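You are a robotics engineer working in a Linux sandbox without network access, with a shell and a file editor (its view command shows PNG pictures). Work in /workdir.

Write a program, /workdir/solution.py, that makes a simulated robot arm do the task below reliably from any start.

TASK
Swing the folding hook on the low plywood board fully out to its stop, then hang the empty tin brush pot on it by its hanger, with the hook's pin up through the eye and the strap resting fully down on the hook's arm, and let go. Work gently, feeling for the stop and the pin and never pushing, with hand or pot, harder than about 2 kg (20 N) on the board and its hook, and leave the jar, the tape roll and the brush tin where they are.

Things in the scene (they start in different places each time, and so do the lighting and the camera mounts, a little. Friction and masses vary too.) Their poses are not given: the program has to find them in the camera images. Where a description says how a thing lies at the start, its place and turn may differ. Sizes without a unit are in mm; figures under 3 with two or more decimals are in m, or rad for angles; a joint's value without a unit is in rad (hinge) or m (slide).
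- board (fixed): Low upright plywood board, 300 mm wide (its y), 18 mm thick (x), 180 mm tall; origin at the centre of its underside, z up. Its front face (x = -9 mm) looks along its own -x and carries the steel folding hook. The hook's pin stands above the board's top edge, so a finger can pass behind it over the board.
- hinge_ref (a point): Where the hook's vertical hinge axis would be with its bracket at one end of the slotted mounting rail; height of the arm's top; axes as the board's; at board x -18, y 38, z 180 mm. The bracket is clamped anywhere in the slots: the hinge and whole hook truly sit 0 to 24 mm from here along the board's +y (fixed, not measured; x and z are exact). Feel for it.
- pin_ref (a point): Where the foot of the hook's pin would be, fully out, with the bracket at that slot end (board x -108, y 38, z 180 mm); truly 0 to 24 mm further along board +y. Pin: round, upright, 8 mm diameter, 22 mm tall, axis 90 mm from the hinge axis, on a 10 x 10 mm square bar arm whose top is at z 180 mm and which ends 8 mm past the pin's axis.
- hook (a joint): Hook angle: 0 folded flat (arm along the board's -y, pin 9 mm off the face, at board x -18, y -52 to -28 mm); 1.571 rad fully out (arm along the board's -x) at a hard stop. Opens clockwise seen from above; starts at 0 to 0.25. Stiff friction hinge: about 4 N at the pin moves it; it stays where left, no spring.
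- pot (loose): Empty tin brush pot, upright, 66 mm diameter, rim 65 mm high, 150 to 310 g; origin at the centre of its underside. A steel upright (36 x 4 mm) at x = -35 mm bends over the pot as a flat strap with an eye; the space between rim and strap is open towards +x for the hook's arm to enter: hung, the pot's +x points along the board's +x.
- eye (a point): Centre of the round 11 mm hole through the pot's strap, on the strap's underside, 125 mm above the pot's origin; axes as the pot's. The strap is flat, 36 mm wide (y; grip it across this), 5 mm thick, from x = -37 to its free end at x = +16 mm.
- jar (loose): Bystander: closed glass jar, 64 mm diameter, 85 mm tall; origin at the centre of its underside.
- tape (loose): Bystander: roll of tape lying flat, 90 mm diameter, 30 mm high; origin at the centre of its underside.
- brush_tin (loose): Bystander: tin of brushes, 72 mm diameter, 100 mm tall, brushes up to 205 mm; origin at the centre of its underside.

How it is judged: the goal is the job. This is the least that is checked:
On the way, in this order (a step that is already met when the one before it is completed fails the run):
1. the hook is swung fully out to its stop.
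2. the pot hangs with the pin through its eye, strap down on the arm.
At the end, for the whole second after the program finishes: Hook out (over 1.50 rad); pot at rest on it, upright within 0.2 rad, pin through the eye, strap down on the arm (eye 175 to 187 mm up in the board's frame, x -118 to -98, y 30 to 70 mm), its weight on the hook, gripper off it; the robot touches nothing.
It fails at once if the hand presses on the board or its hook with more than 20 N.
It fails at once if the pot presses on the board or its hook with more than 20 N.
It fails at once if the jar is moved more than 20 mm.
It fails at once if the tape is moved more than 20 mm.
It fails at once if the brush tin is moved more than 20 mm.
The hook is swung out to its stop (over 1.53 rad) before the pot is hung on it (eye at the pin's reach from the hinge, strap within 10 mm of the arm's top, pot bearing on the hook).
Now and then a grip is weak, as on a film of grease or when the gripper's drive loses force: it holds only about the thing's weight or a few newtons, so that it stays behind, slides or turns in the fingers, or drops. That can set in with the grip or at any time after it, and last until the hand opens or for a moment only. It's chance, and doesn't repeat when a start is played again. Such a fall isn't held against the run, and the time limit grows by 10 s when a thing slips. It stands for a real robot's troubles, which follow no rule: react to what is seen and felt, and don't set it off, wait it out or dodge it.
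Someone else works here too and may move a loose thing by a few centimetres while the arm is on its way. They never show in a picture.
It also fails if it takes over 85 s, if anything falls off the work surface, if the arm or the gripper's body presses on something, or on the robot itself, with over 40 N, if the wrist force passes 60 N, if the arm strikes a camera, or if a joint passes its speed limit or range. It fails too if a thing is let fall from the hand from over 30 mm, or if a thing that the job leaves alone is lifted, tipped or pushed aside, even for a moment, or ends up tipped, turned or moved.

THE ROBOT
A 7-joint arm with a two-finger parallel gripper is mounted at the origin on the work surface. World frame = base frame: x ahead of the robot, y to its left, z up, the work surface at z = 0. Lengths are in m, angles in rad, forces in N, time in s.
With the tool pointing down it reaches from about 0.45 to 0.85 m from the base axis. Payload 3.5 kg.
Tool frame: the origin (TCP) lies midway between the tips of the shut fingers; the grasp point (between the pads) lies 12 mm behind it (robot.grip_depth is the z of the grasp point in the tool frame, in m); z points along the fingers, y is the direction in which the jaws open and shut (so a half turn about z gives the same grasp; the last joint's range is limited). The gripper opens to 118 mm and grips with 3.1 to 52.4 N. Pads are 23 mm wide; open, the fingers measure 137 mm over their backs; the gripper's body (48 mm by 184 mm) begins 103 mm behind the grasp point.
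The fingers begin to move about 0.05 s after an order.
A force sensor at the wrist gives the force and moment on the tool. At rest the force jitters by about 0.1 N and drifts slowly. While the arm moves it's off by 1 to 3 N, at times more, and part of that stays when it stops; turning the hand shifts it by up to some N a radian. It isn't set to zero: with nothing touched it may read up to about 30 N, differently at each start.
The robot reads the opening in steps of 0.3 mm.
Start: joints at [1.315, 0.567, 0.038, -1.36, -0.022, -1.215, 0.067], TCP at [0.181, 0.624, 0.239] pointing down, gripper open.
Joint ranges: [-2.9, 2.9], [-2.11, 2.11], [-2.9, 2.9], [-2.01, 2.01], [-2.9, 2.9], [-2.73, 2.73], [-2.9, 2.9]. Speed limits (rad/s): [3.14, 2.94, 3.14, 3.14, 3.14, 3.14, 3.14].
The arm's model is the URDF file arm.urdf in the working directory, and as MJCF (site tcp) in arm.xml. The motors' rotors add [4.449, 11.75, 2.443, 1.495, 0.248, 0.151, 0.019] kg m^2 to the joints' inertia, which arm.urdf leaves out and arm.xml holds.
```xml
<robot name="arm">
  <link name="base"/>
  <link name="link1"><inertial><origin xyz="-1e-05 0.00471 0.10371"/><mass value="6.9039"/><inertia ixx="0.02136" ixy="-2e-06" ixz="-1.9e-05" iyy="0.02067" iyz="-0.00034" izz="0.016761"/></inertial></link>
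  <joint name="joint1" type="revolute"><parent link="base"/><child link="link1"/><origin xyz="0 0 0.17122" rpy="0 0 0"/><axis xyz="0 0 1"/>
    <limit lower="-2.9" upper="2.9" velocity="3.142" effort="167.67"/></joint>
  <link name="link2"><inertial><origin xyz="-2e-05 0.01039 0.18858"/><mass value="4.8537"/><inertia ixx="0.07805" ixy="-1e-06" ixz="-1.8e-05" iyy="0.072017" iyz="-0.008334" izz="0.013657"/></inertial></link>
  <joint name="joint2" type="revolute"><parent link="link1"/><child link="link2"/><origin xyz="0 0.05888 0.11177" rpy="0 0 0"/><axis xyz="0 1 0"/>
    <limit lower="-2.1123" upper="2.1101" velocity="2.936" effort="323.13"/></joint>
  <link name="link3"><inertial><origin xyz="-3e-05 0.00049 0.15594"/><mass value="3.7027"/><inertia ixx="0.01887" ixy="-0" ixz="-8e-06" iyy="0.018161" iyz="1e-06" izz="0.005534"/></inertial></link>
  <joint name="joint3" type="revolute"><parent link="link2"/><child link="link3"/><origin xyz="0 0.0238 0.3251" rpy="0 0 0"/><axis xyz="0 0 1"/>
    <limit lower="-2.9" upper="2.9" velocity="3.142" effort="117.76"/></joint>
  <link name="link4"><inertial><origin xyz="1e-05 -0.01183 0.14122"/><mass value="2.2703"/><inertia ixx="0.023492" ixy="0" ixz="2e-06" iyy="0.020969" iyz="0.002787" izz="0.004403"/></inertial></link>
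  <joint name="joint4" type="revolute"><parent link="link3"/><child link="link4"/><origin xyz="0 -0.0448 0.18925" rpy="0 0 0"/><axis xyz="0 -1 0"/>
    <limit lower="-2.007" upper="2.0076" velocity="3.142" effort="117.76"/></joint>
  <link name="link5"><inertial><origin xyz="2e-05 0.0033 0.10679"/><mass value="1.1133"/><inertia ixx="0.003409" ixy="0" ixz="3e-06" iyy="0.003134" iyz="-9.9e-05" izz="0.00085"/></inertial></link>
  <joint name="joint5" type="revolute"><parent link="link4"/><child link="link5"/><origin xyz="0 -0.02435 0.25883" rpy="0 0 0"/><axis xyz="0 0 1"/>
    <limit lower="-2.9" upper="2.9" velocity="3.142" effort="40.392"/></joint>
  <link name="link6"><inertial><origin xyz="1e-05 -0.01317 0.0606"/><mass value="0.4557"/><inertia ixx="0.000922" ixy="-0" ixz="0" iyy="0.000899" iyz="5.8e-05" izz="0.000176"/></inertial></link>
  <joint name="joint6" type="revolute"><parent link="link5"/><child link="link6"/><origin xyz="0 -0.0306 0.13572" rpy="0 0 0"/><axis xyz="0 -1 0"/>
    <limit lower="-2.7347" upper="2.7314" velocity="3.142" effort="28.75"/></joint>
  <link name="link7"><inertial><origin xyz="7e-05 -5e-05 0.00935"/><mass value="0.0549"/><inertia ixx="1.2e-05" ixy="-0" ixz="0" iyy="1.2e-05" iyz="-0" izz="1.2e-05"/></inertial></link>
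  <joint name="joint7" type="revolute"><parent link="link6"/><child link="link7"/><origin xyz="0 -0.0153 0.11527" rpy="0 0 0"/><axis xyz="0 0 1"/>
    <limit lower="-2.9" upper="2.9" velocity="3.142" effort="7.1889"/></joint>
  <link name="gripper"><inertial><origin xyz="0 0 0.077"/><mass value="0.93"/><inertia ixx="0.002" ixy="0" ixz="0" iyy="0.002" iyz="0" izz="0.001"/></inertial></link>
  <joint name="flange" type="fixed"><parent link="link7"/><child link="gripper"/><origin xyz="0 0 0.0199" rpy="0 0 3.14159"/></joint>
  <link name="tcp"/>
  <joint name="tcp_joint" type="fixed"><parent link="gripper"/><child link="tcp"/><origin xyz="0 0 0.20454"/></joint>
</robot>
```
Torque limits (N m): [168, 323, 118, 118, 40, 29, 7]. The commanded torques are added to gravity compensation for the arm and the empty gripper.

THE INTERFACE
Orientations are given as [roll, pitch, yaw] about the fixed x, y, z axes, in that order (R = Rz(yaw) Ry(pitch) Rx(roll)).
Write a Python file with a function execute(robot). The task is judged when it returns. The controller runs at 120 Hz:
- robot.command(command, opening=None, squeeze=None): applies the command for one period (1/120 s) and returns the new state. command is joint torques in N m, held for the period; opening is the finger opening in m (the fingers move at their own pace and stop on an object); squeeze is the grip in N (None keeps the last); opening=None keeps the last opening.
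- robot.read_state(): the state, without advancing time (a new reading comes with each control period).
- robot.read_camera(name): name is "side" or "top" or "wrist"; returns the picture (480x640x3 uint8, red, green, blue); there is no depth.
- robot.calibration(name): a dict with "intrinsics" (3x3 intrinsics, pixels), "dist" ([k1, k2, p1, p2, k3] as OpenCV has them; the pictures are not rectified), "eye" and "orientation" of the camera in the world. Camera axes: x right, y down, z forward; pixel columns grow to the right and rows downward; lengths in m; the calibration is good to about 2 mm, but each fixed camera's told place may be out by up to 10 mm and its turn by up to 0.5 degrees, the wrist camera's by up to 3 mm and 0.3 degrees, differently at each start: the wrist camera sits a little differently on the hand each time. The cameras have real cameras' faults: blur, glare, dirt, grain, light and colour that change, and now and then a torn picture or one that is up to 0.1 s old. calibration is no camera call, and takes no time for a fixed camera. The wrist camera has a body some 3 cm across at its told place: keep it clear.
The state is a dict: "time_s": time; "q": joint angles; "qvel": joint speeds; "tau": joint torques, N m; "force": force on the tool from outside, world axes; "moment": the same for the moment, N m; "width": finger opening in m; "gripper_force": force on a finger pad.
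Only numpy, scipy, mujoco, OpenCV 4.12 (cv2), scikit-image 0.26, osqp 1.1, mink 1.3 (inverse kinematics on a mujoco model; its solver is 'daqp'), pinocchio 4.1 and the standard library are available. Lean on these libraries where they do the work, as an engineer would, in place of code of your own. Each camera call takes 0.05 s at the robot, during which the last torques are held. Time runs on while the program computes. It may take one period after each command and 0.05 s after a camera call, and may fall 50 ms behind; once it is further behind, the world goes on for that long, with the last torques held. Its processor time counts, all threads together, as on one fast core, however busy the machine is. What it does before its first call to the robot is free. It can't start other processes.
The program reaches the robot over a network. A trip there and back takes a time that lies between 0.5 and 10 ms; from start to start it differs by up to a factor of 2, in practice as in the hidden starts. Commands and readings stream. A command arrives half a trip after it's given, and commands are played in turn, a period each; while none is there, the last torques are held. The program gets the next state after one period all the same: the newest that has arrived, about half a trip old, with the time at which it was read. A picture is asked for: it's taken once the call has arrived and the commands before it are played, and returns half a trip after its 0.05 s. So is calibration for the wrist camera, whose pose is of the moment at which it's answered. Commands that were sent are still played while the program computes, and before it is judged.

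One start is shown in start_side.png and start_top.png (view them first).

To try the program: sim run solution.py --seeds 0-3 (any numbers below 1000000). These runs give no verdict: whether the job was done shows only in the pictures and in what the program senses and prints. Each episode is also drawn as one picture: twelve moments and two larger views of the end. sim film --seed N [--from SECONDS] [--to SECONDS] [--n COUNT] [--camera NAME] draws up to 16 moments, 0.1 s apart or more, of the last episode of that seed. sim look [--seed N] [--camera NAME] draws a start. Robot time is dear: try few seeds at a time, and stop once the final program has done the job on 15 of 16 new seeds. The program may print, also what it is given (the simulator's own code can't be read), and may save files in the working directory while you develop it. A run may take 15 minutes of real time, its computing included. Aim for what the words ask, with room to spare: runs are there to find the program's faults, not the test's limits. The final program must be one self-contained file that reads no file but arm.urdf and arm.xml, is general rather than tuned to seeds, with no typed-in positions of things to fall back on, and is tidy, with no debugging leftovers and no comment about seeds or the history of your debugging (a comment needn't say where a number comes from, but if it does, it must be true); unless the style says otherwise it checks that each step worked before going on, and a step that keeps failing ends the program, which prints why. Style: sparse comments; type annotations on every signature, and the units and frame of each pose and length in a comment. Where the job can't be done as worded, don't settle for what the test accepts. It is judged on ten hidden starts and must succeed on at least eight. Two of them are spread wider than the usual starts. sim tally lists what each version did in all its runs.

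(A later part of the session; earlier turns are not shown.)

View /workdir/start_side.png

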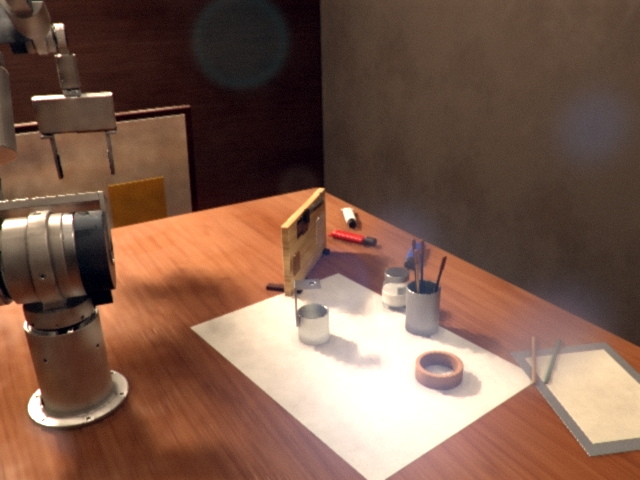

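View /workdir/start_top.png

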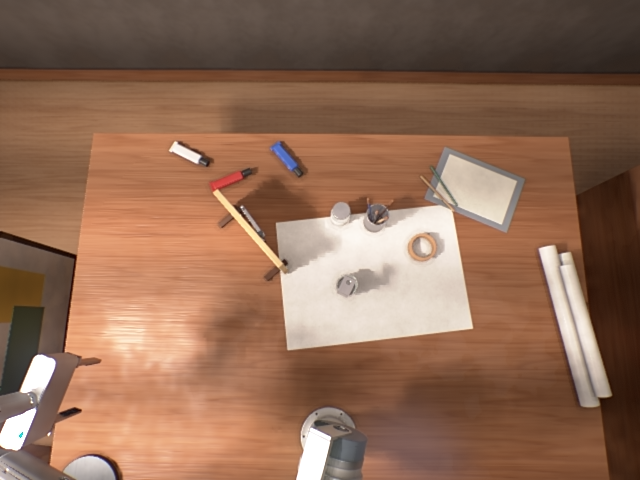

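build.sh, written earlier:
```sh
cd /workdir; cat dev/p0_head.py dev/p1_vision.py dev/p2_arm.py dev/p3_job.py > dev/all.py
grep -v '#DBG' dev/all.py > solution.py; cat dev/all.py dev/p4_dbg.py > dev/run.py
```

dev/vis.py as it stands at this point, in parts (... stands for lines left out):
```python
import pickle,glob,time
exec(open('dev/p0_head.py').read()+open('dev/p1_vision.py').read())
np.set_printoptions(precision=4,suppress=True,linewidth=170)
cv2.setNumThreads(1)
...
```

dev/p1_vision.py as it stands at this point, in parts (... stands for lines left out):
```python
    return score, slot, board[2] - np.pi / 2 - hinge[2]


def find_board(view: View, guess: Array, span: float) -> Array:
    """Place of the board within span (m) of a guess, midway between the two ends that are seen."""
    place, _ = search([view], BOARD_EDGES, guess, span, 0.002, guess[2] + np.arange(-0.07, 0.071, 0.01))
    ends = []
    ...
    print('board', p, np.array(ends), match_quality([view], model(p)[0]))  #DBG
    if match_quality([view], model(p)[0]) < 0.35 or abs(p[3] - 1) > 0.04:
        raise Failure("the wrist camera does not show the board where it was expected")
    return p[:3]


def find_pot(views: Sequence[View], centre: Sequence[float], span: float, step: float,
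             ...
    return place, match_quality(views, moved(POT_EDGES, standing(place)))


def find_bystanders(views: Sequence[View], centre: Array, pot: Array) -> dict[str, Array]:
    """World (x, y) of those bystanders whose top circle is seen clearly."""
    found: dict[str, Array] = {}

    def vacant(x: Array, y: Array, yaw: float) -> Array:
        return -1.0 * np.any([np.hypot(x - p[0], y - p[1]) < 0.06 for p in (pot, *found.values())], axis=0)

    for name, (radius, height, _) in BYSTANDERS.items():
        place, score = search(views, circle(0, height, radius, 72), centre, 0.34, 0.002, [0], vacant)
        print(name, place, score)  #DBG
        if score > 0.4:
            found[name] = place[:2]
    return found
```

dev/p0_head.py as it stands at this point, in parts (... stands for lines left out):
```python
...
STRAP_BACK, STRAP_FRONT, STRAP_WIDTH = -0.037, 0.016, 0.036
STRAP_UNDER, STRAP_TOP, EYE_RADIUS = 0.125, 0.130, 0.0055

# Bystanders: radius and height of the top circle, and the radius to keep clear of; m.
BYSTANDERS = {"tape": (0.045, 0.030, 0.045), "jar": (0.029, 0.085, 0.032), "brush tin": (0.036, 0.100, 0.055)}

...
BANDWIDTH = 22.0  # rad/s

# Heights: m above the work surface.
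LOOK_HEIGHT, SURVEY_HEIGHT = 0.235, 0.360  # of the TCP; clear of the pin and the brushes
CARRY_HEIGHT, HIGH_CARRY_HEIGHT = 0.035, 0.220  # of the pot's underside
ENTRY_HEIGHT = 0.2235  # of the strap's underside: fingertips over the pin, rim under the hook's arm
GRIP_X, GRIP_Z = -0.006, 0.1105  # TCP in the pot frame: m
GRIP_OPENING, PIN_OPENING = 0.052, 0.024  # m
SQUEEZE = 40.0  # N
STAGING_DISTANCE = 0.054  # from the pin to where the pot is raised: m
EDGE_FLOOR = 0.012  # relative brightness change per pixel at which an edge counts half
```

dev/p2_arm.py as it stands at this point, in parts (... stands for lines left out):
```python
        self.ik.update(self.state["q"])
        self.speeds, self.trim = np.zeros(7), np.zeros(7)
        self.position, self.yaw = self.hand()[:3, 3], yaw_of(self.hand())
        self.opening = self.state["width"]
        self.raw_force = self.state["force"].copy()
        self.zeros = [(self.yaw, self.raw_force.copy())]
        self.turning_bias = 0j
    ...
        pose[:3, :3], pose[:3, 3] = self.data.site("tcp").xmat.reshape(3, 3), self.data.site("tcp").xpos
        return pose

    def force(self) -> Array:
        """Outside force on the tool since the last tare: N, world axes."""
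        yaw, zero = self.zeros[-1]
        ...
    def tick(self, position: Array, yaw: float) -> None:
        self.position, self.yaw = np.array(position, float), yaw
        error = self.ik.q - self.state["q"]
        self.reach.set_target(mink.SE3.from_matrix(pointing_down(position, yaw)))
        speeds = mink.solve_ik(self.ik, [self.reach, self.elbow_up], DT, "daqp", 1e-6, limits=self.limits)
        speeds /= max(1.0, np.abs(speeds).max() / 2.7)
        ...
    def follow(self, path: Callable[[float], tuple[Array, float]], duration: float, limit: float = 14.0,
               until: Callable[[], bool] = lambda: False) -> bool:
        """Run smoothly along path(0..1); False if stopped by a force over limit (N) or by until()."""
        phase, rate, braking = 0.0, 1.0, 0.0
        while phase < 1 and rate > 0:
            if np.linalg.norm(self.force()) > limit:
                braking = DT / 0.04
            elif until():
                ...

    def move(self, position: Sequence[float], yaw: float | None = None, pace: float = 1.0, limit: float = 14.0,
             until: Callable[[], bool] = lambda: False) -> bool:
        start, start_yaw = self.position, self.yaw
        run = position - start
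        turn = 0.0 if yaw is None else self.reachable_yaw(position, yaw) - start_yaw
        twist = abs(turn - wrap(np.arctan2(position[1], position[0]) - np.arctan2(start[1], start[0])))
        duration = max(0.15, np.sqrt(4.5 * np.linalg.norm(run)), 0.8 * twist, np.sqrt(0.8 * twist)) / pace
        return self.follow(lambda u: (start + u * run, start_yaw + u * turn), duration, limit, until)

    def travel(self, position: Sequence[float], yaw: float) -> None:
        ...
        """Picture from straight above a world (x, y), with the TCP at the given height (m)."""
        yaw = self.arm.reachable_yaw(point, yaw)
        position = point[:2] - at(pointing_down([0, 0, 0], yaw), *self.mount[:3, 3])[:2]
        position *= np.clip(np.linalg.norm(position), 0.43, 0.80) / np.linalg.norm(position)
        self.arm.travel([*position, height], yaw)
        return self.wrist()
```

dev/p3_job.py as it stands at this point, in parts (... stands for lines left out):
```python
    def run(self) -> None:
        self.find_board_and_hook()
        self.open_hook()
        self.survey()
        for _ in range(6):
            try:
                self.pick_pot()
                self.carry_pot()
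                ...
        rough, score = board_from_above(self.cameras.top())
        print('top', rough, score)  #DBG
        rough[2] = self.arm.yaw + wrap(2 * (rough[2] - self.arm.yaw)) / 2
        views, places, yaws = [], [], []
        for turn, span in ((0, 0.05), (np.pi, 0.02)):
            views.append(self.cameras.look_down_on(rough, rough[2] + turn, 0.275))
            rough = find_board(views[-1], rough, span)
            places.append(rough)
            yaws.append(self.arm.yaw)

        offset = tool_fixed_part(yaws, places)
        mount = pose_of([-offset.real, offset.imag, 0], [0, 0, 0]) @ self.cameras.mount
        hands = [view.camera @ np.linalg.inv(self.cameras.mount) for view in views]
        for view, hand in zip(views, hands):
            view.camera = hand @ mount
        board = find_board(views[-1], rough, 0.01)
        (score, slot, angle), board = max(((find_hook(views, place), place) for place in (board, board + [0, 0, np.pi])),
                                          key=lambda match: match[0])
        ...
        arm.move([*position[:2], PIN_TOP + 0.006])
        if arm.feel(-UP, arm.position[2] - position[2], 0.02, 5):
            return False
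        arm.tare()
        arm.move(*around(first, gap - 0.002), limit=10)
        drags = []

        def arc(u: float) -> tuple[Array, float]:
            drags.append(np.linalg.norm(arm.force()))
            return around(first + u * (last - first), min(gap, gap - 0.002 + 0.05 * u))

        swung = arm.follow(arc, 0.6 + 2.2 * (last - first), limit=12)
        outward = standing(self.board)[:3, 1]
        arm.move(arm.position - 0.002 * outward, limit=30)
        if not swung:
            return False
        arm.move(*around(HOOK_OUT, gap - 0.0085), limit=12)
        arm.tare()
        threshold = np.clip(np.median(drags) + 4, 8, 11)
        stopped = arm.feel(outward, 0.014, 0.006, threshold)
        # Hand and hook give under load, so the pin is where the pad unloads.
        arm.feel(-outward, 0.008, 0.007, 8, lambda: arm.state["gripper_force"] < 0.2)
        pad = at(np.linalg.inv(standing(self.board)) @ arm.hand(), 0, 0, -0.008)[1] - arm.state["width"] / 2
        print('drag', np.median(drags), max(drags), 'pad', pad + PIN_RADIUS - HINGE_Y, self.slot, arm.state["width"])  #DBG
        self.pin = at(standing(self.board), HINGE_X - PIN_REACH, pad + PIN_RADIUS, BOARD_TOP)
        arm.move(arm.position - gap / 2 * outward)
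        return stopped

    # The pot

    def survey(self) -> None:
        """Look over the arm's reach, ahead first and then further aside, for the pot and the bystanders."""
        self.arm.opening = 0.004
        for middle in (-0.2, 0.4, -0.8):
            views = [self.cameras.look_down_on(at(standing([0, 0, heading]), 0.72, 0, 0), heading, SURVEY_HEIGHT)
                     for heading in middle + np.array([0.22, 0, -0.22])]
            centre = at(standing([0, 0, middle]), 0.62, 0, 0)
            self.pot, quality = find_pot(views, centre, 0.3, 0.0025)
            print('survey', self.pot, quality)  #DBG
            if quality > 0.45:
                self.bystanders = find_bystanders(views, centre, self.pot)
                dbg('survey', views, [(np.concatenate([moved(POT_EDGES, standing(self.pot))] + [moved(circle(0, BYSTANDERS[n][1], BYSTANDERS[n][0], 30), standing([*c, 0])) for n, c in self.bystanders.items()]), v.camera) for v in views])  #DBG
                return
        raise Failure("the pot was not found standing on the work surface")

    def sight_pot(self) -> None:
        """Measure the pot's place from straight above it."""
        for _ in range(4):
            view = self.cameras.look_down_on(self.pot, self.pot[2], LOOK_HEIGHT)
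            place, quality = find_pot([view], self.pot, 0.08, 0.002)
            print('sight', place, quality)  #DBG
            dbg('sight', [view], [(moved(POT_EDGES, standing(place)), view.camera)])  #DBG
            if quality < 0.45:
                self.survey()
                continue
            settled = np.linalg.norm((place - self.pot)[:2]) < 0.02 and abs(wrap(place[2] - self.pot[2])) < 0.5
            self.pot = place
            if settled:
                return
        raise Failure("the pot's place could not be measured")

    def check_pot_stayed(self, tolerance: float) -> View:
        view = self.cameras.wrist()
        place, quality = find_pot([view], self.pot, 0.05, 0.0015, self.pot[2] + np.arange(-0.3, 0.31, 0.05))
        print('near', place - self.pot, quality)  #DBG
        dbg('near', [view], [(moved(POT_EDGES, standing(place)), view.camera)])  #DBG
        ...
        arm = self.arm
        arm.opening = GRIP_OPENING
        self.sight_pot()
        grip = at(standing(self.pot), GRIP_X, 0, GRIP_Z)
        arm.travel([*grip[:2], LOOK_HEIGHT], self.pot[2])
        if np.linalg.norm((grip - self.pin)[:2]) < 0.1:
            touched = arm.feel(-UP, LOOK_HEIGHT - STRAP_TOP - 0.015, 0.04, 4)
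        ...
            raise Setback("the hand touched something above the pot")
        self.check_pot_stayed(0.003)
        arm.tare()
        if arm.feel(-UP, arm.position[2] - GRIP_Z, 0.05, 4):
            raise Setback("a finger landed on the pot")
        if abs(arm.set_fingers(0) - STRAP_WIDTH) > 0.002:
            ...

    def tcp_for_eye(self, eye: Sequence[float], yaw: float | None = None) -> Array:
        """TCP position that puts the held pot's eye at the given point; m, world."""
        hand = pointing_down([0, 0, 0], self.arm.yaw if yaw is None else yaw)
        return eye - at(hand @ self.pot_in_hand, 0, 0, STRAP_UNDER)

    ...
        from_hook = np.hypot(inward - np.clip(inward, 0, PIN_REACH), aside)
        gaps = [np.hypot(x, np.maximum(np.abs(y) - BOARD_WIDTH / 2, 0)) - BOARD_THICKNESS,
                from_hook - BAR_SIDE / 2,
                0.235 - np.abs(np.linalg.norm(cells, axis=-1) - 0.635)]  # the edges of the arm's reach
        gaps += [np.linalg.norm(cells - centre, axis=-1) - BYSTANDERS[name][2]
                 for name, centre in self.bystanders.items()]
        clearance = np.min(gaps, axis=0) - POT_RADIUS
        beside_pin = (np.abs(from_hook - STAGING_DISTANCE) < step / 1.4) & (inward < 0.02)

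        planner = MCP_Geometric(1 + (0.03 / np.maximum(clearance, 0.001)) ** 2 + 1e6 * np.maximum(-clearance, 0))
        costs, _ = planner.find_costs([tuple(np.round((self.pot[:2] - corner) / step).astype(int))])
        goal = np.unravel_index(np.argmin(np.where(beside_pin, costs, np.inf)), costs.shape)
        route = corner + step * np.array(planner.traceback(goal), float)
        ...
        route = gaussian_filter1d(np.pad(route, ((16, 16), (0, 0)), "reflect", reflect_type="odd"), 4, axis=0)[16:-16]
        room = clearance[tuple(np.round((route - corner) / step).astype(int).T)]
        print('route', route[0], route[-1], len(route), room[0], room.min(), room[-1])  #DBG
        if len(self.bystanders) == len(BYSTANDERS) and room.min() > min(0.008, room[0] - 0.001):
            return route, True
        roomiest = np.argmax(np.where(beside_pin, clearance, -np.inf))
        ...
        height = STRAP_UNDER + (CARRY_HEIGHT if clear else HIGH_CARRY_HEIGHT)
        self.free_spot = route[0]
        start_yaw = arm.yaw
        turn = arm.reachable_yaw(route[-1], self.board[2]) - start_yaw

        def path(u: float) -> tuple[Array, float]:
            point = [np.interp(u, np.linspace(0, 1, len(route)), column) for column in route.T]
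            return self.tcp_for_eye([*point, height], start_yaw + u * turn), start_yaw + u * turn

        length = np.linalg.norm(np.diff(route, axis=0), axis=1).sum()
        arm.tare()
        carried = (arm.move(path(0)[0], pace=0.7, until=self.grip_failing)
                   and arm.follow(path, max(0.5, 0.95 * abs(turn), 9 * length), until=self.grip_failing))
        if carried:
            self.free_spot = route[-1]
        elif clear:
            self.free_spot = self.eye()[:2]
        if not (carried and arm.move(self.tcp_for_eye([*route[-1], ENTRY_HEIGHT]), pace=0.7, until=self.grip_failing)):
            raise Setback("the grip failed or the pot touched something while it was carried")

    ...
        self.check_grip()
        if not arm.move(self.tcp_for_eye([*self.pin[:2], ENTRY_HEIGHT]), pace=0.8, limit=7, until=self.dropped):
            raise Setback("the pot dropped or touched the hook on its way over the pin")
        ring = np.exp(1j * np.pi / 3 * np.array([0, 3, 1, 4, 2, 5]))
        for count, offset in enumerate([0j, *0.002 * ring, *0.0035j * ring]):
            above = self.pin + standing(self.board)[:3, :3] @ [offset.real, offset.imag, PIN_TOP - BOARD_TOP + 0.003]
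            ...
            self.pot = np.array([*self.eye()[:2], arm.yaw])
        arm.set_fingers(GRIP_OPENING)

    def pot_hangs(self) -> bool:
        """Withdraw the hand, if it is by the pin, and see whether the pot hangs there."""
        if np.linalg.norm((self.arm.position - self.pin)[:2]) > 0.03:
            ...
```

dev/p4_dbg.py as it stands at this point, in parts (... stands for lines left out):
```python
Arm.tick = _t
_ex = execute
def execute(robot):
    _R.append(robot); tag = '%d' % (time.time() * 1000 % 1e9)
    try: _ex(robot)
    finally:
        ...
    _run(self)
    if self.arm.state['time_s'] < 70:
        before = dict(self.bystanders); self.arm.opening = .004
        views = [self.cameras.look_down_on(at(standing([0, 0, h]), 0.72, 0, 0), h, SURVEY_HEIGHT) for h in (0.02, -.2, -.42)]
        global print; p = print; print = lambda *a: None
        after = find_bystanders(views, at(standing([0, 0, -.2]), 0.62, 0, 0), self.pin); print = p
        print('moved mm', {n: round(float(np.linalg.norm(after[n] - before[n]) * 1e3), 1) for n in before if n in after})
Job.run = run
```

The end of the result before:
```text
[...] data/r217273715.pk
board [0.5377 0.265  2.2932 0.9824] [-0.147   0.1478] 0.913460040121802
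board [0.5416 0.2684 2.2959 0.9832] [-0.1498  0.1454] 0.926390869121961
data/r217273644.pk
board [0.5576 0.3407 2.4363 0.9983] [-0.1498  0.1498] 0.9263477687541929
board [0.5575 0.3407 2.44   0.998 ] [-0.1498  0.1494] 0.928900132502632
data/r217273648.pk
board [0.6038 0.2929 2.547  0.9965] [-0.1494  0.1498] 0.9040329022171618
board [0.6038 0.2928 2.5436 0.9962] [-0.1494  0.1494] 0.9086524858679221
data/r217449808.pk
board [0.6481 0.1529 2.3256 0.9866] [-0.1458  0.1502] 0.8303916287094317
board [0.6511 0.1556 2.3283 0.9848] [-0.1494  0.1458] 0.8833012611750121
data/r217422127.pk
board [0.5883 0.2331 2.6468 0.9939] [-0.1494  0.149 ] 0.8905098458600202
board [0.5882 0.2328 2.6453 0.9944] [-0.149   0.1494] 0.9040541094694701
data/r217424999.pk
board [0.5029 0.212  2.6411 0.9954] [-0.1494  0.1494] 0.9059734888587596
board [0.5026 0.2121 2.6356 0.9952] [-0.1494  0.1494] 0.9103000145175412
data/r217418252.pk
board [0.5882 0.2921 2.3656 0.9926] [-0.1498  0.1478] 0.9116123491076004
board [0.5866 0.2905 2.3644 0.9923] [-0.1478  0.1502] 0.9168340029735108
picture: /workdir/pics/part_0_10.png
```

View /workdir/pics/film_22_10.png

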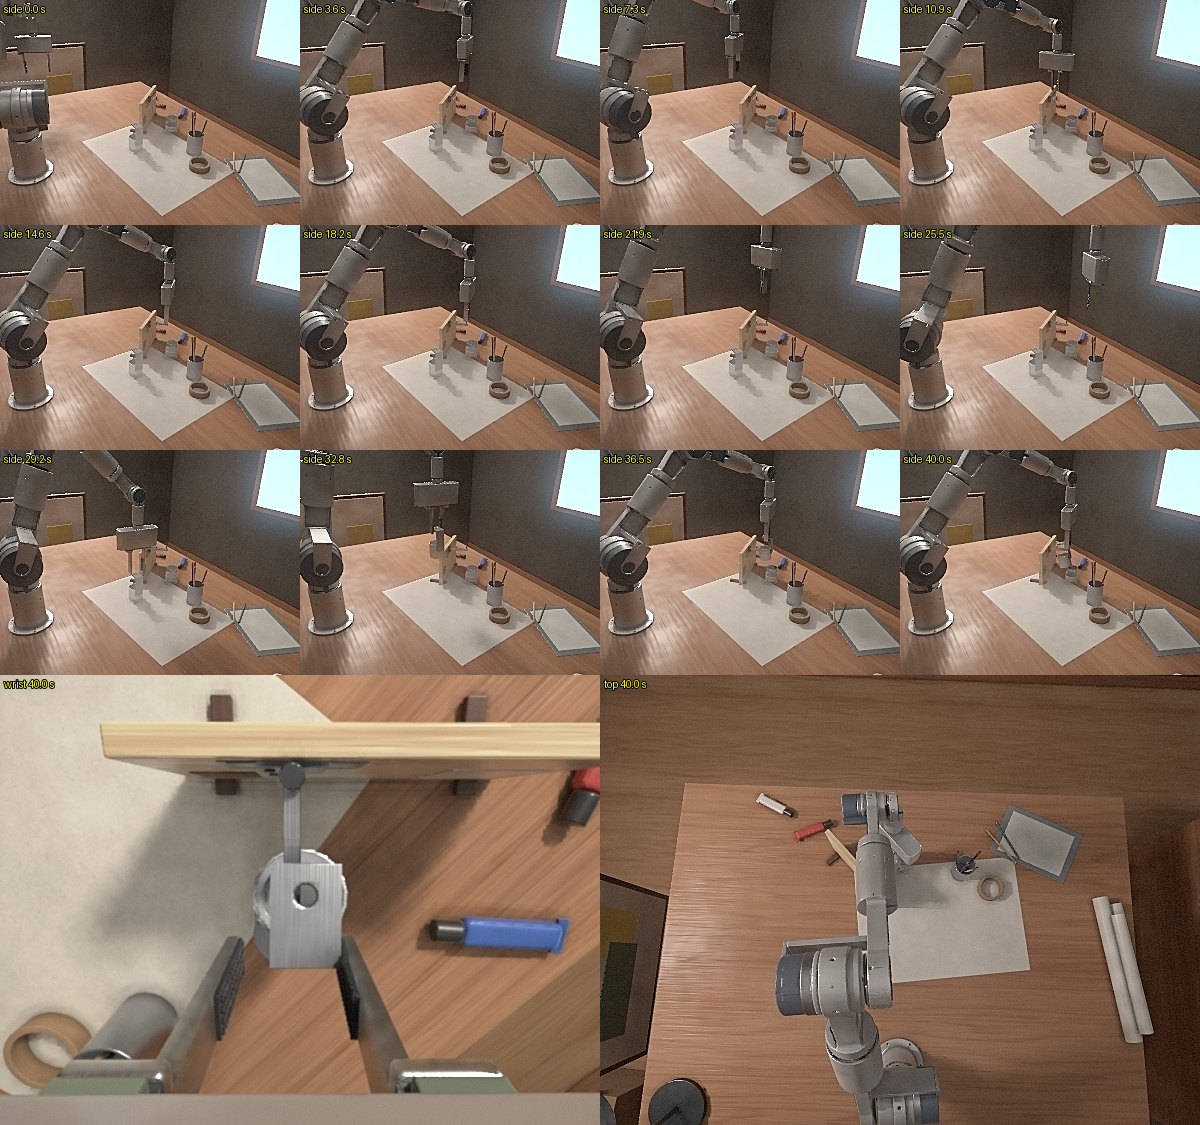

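```bash
cd /workdir; python - <<'E'
exec(open('dev/ed.py').read())
v=open('dev/p1_vision.py').read()
v=rep(v,'''span: float) -> Array:
    """Place of the board within span (m) of a guess, midway between the two ends that are seen."""''','''span: float) -> tuple[Array, float]:
    """Place of the board within span (m) of a guess, and its apparent width as a share of the true one."""''')
v=rep(v,"    return p[:3]\n","    return p[:3], p[3]\n")
v=rep(v,"views: Sequence[View], centre: Array, pot: Array) -> dict","views: Sequence[View], pot: Array) -> dict")
v=rep(v,"    found: dict[str, Array] = {}\n","    found: dict[str, Array] = {}\n    centre = np.mean([view.camera[:2, 3] for view in views], axis=0)\n")
v=rep(v,"(radius, height, _) in","(radius, height, _, least_score) in")
v=rep(v,"centre, 0.34,","centre, 0.45,")
v=rep(v,"score > 0.4:","score > least_score:")
open('dev/p1_vision.py','w').write(v)
h=open('dev/p0_head.py').read()
h=between(h,"# Bystanders","\n# Joint",'''# Bystanders: radius and height of the top circle and radius to keep clear of, in m; least match score.
BYSTANDERS = {"tape": (0.045, 0.030, 0.045, 0.55),
              "jar": (0.029, 0.085, 0.032, 0.50),
              "brush tin": (0.036, 0.100, 0.055, 0.42)}
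''')
h=rep(h,"0.235, 0.360","0.235, 0.390")
h=rep(h,"STAGING_DISTANCE =","UPRIGHT_REACH, FAR_REACH = 0.50, 0.80  # from the base axis, for a hand that points straight down: m\nSTAGING_DISTANCE =")
open('dev/p0_head.py','w').write(h)

a=open('dev/p2_arm.py').read()
a=rep(a,"        self.opening = self.state[\"width\"]\n","        self.lean = np.zeros(3)  # tilt kept from an awkward grip: rotation vector, world\n        self.opening = self.state[\"width\"]\n")
a=rep(a,"    def force(self)",'''    def aim(self, position: Sequence[float], yaw: float) -> Pose:
        """World pose that the tool is given for a TCP position and yaw."""
        return pose_of(position, self.lean) @ pointing_down([0, 0, 0], yaw)

    def force(self)''')
a=rep(a,"from_matrix(pointing_down(position, yaw))","from_matrix(self.aim(position, yaw))")
a=rep(a,"        phase, rate, braking = 0.0, 1.0, 0.0\n","        phase, rate, braking = 0.0, 1.0, 0.0\n        limit = max(limit, np.linalg.norm(self.force()) + 3)  # so that the hand can leave a contact\n")
a=rep(a,"        start, start_yaw = self.position, self.yaw\n",'        """Go straight to a TCP position, as follow() does; an open hand sheds its lean on the way."""\n        start, start_yaw, lean = self.position, self.yaw, self.lean\n')
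a=rep(a,"        return self.follow(lambda u: (start + u * run, start_yaw + u * turn), duration, limit, until)",'''
        def path(u: float) -> tuple[Array, float]:
            self.lean = lean * (1 - u) if self.opening else lean
            return start + u * run, start_yaw + u * turn

        return self.follow(path, duration, limit, until)''')
a=rep(a,"0.43, 0.80)","0.42, FAR_REACH)")
open('dev/p2_arm.py','w').write(a)

j=open('dev/p3_job.py').read()
j=rep(j,"views, places, yaws = [], [], []","views, places, yaws, scales = [], [], [], []")
j=rep(j,"            rough = find_board(views[-1], rough, span)\n","            rough, scale = find_board(views[-1], rough, span)\n            scales.append(scale)\n")
j=rep(j,"        mount = pose_of([-offset.real, offset.imag, 0],","        higher = (views[0].camera[2, 3] - BOARD_TOP) * (1 / np.mean(scales) - 1)\n        mount = pose_of([-offset.real, offset.imag, -higher],")
j=rep(j,"board = find_board(views[-1], rough, 0.01)","board, _ = find_board(views[-1], rough, 0.01)")
j=between(j,"        for middle in (-0.2, 0.4, -0.8):","                dbg('survey'",'''        views: list[View] = []
        for headings in ((-0.12, -0.37, -0.62), (0.45, 0.2), (-0.9, -1.15)):
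            views += [self.cameras.look_down_on(at(standing([0, 0, heading]), 0.60, 0, 0), heading - np.pi / 2,
                                                SURVEY_HEIGHT) for heading in headings]
            self.pot, quality = find_pot(views, at(standing([0, 0, np.mean(headings) + 0.15]), 0.58, 0, 0), 0.3, 0.0025)
            print('survey', self.pot, quality)  #DBG
            if quality > 0.45:
                self.bystanders = find_bystanders(views, self.pot)
''')
j=rep(j,"        self.survey()\n        for _ in range(6):","        self.survey()\n        self.check_room_under_pin()\n        for _ in range(6):")
j=rep(j,"    def sight_pot(",'''    def check_room_under_pin(self) -> None:
        for name, centre in self.bystanders.items():
            radius, height = BYSTANDERS[name][:2]
            distance = np.linalg.norm(centre - self.pin[:2])
            if height > BOARD_TOP - STRAP_UNDER and distance < radius + POT_RADIUS:
                raise Failure(f"the {name} stands where the pot has to hang, {1000 * distance:.0f} mm from the "
                              "pin's axis, and must not be moved")

    def sight_pot(''')
j=rep(j,"self.pot[2] + np.arange(-0.3, 0.31, 0.05))","self.arm.yaw + np.arange(-0.4, 0.41, 0.05))")
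j=rep(j,"        grip = at(standing(self.pot), GRIP_X, 0, GRIP_Z)\n        arm.travel([*grip[:2], LOOK_HEIGHT], self.pot[2])","        yaw = arm.reachable_yaw(self.pot, self.pot[2])\n        grip = at(standing([*self.pot[:2], yaw]), GRIP_X, 0, GRIP_Z)\n        arm.travel([*grip[:2], LOOK_HEIGHT], yaw)")
j=rep(j,"GRIP_Z, 0.05, 4)","GRIP_Z, 0.04, 4)")
j=rep(j,"hand = pointing_down([0, 0, 0], self.arm.yaw","hand = self.arm.aim([0, 0, 0], self.arm.yaw")
j=rep(j,''',
                0.235 - np.abs(np.linalg.norm(cells, axis=-1) - 0.635)]  # the edges of the arm's reach''',"]")
j=rep(j,'''        planner = MCP_Geometric(1 + (0.03 / np.maximum(clearance, 0.001)) ** 2 + 1e6 * np.maximum(-clearance, 0))
''','''        reach = np.linalg.norm(cells, axis=-1)
        planner = MCP_Geometric(1 + (0.03 / np.maximum(clearance, 0.001)) ** 2 + 1e6 * np.maximum(-clearance, 0)
                                + 200 * np.maximum(UPRIGHT_REACH - reach, 0) + 1e6 * (reach > FAR_REACH))
''')
j=rep(j,"room.min() > min(0.008, room[0] - 0.001):","room.min() > min(0.005, room[0] - 0.002):\n")
j=j.replace("room[0] - 0.002):\n\n","room[0] - 0.002):\n")
j=rep(j,"        if len(self.bystanders) == len(BYSTANDERS) and room.min()","        if len(self.bystanders) == len(BYSTANDERS) and np.linalg.norm(route, axis=1).max() < FAR_REACH and room.min()")
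j=rep(j,"self.board[2]) - start_yaw\n",'''self.board[2]) - start_yaw
        lean = cv2.Rodrigues((arm.hand() @ np.linalg.inv(arm.aim(arm.position, arm.yaw)))[:3, :3])[0].ravel()
        regrip = clear and np.linalg.norm(lean) > 0.1
        print('lean', lean)  #DBG
        if regrip:
            arm.lean, turn = lean, 0.0
            within_reach = np.linalg.norm(route, axis=1) > UPRIGHT_REACH
            route = route[:np.argmax(within_reach) + 1] if within_reach.any() else route
''')
j=rep(j,"        if not (carried and arm.move(",'''        if regrip:
            raise Setback("the pot stood too near the base for an upright grip, so it is moved out")
        if not (carried and arm.move(''')
j=between(j,"        ring = np.exp(","    def pot_hangs",'''        arm.tare()
        if arm.feel(-UP, ENTRY_HEIGHT - PIN_TOP - 0.003, 0.035, 3, self.dropped) or self.dropped():
            raise Setback("the pot dropped or touched something above the pin")
        ring = np.exp(1j * np.pi / 3 * np.array([0, 3, 1, 4, 2, 5]))
        for count, offset in enumerate([0j, *0.002 * ring, *0.0035j * ring]):
            above = self.pin + standing(self.board)[:3, :3] @ [offset.real, offset.imag, PIN_TOP - BOARD_TOP + 0.003]
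            arm.move(self.tcp_for_eye(above))
            if count % 3 == 1:
                self.check_grip()
            arm.tare()
            on_top = arm.feel(-UP, 0.009, 0.010, 2.5, self.dropped)
            print('probe', offset, on_top, self.eye()[2], arm.force())  #DBG
            if on_top:
                arm.move(self.tcp_for_eye(above))
                continue
            if arm.feel(-UP, 0.013, 0.02, 5, self.dropped) and self.eye()[2] > BOARD_TOP + 0.005:
                raise Setback("something stopped the pot on its way down the pin")
            seated = arm.feel(-UP, 0.008, 0.008, 4, self.dropped)
            print('seat', seated, self.eye()[2], arm.force() @ standing(self.board)[:3, :3])  #DBG
            if not seated:
                print("The grip gave way on the pin; letting go to look.")
            arm.set_fingers(GRIP_OPENING)
            return
        raise Setback("the eye did not find the pin")

    def put_pot_down(self) -> None:
        """Stand the pot on a free spot of the work surface if it is still held, and open the hand."""
        arm = self.arm
        if arm.opening == 0 and self.eye()[2] > STRAP_UNDER + 0.001:
            way = [[*self.free_spot, min(self.eye()[2], STRAP_UNDER + 0.02)]]
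            if np.linalg.norm(self.eye()[:2] - self.free_spot) > 0.003:
                height = max(self.eye()[2], ENTRY_HEIGHT)
                way = [[*self.eye()[:2], height], [*self.free_spot, height], [*self.free_spot, STRAP_UNDER + 0.02]]
            arrived = not self.dropped() and all(
                arm.move(self.tcp_for_eye(point), pace=0.7, limit=8, until=self.dropped) for point in way)
            if arrived:
                arm.tare()
                arm.feel(-UP, 0.024, 0.018, 2.5, self.dropped)
            elif not self.dropped():
                raise Failure("something is in the way of putting the pot down")
        if arm.opening == 0:
            self.pot = np.array([*self.eye()[:2], arm.yaw])
        arm.set_fingers(GRIP_OPENING)

''')
open('dev/p3_job.py','w').write(j)
d=open('dev/p4_dbg.py').read()
d=rep(d,"(time.time() * 1000 % 1e9)","(time.time() * 1e6 % 1e11)")
d=rep(d,"0.72, 0, 0), h, SURVEY_HEIGHT) for h in (0.02, -.2, -.42)","0.6, 0, 0), h - np.pi / 2, SURVEY_HEIGHT) for h in (-.12, -.37, -.62)")
d=rep(d,"at(standing([0, 0, -.2]), 0.62, 0, 0), self.pin","self.pin")
open('dev/p4_dbg.py','w').write(d)
E
sh dev/build.sh; sim run dev/run.py --seeds 3,4,7,10 > out3.txt; grep -vE "\] (top|near|inhand|board) |drawn" out3.txt
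```

```text
seed 3: ran (34.41 s, 2.9 s of it while the program computed)
  peaks (forces smoothed over 0.04 s; joint_speed as a share of its limit): {'wrist_N': 12.01, 'joint_speed': 0.77}; upsets: ['pot was moved 25 mm at 26.3 s']
  printed:
    [7.3] hook 0.7586307525634766 0.0016799300201153222 0.09999999999999998 (0.0007208406357643626+0.0002694673858716955j)
    [7.3] fit [ 0.6038  0.2928  2.5452  0.0023  0.1149 -0.0005 -0.0002  0.     -0.0003  0.0014  0.0005]
    [17.5] drag 4.624114941094653 5.563681367184303 pad 0.0037512824163379657 0.00233673985898616 0.024055
    [19.9] out True 0.002555713365050701 1.5808402295991812 [ 0.0045 -0.2916 -0.    ]
    [25.1] survey [ 0.4194 -0.146   0.2847] 0.7451602016161878
    [25.1] tape [ 0.6579 -0.3544  0.    ] 0.8552867770195007
    [25.1] jar [ 0.7099 -0.0124  0.    ] 0.6081549525260925
    [25.1] brush tin [ 0.7099 -0.1864  0.    ] 0.6893613338470459
    [27.8] sight [ 0.407  -0.1249  0.2831] 0.8134973440223352
    [28.8] sight [ 0.4068 -0.1249  0.2853] 0.8248519693805999
    [32.6] route [ 0.4068 -0.1249] [0.6438 0.1481] 117 0.22127928925494197 0.018010944587788326 0.018010944587788326
    [32.6] lean [ 0.0791  0.1542 -0.0012]
    [33.0] 33.0 s: the pot stood too near the base for an upright grip, so it is moved out
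    [33.1] Stopped: something is in the way of putting the pot down.
    [33.1] saved 17864557954
seed 4: ran (49.77 s, 3.28 s of it while the program computed)
  peaks (forces smoothed over 0.04 s; joint_speed as a share of its limit): {'wrist_N': 9.24, 'joint_speed': 0.75}
  printed:
    [7.5] hook 0.8040339946746826 0.014489414387918623 0.08499999999999996 (0.0008883284015755127+0.00026187897636893004j)
    [7.5] fit [ 0.5397  0.2668  2.2958  0.0147  0.0993 -0.0005  0.0002 -0.      0.0005  0.0012  0.0004]
    [17.8] drag 4.571292874680989 5.710534315771491 pad 0.016276691101282124 0.0147131935934021 0.024055
    [20.3] out True 0.015026158105738992 1.5728535434207782 [ 0.0002 -1.0654  0.    ]
    [25.5] survey [ 0.52   -0.0623  1.3168] 0.681684489540929
    [25.5] tape [ 0.6341 -0.2745  0.    ] 0.884880781173706
    [25.6] jar [ 0.7161 -0.0065  0.    ] 0.6055682301521301
    [25.6] brush tin [ 0.6941 -0.1705  0.    ] 0.5346761345863342
    [29.0] sight [ 0.5205 -0.063   1.307 ] 0.6802670135118326
    [32.9] route [ 0.5205 -0.063 ] [0.5595 0.096 ] 54 0.1161488619202605 0.017479258302358046 0.017479258302358046
    [32.9] lean [-0.0002 -0.      0.003 ]
    [36.3] slip px 0.7903417705856272 0.808558914512868
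    [39.0] probe 0j False 0.1958390377369424 [-0.011   0.2929  0.0204]
    [40.2] seat True 0.1788743199971388 [-0.402  -0.0744  4.1232]
    [42.0] hangs [   0.5704   -0.4646    1.1699 2302.0768   -7.734    -6.9908] 0.6823642900759048
    [48.5] moved mm {'tape': 0.1, 'jar': 0.1, 'brush tin': 0.1}
    [48.5] The pot hangs on the hook.
    [48.5] saved 17864676812
seed 7: ran (52.82 s, 3.32 s of it while the program computed)
  peaks (forces smoothed over 0.04 s; joint_speed as a share of its limit): {'wrist_N': 8.42, 'joint_speed': 0.76}
  printed:
    [7.5] hook 0.8086817264556885 0.0077721636885599195 0.21999999999999997 (0.00012178584078402568+0.0007090790330430598j)
    [7.5] fit [ 0.5868  0.2919  2.3736  0.0075  0.23    0.0001  0.0001  0.      0.0006 -0.0002 -0.    ]
    [17.5] drag 4.3575560276034935 5.812552485258997 pad 0.009523997014837353 0.007450099784570092 0.024055
    [20.0] out True 0.007787097622009416 1.5874578416952068 [ 0.0125 -0.2374  0.    ]
    [25.3] survey [0.4308 0.0251 2.9971] 0.672531578231014
    [25.3] tape [ 0.5941 -0.3004  0.    ] 0.9245772957801819
    [25.3] jar [ 0.6501 -0.0284  0.    ] 0.49468013644218445
    [25.4] brush tin [ 0.6721 -0.2084  0.    ] 0.5102189183235168
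    [29.8] sight [0.4324 0.0231 3.0026] 0.7403713516796383
    [33.6] route [0.4324 0.0231] [0.6004 0.1371] 59 0.11749595461823406 0.017238673233339427 0.017238673233339427
    [33.6] lean [ 0.0148  0.118  -0.0008]
    [39.5] slip px 0.8279020919569621 4.573841115907275
    [42.2] probe 0j False 0.19585760873347888 [ 0.0524 -0.1143 -0.1658]
    [43.2] seat True 0.1802174118688482 [-0.4219  0.1305  4.1935]
    [44.9] hangs [   2.1422   -1.6339   -2.1747 2440.2637    9.5923  -17.5102] 0.6259070534173112
    [51.5] moved mm {'tape': 0.1, 'brush tin': 0.1}
    [51.5] The pot hangs on the hook.
    [51.5] saved 17864553708
seed 10: ran (40.88 s, 3.27 s of it while the program computed)
  peaks (forces smoothed over 0.04 s; joint_speed as a share of its limit): {'wrist_N': 8.94, 'joint_speed': 0.77}
  printed:
    [7.7] hook 0.7447676658630371 0.012824311404554421 0.025000000000000022 (-0.0009455921086680514+0.0024681487680772067j)
    [7.7] fit [ 0.6498  0.1542  2.3288  0.0127  0.0373 -0.0009 -0.0002 -0.0002 -0.0002  0.0022  0.0007]
    [18.0] drag 4.367276569754811 5.263363594870947 pad 0.013852426924568513 0.012657322228785442 0.024055
    [20.5] out True 0.01299107933909213 1.585562502909899 [ 0.0098  0.4676 -0.    ]
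    [25.6] survey [ 0.4561 -0.047   1.5329] 0.6375561244733242
    [25.6] tape [ 0.6161 -0.3184  0.    ] 0.8656951189041138
    [25.6] jar [ 0.6781 -0.2124  0.    ] 0.496332049369812
    [25.7] brush tin [ 0.6801 -0.2124  0.    ] 0.574005126953125
    [29.2] sight [ 0.4568 -0.0476  1.5394] 0.6788195412583212
    [33.2] route [ 0.4568 -0.0476] [0.6398 0.0094] 62 0.07857794978686335 0.01666800940750946 0.01666800940750946
    [33.2] lean [ 0.0173  0.0561 -0.0016]
    [38.3] slip px 1.105993257413171 4.815463285530392
    [39.5] 39.5 s: the pot dropped or touched something above the pin
    [39.6] Stopped: something is in the way of putting the pot down.
    [39.6] saved 17864552271
4 run
```

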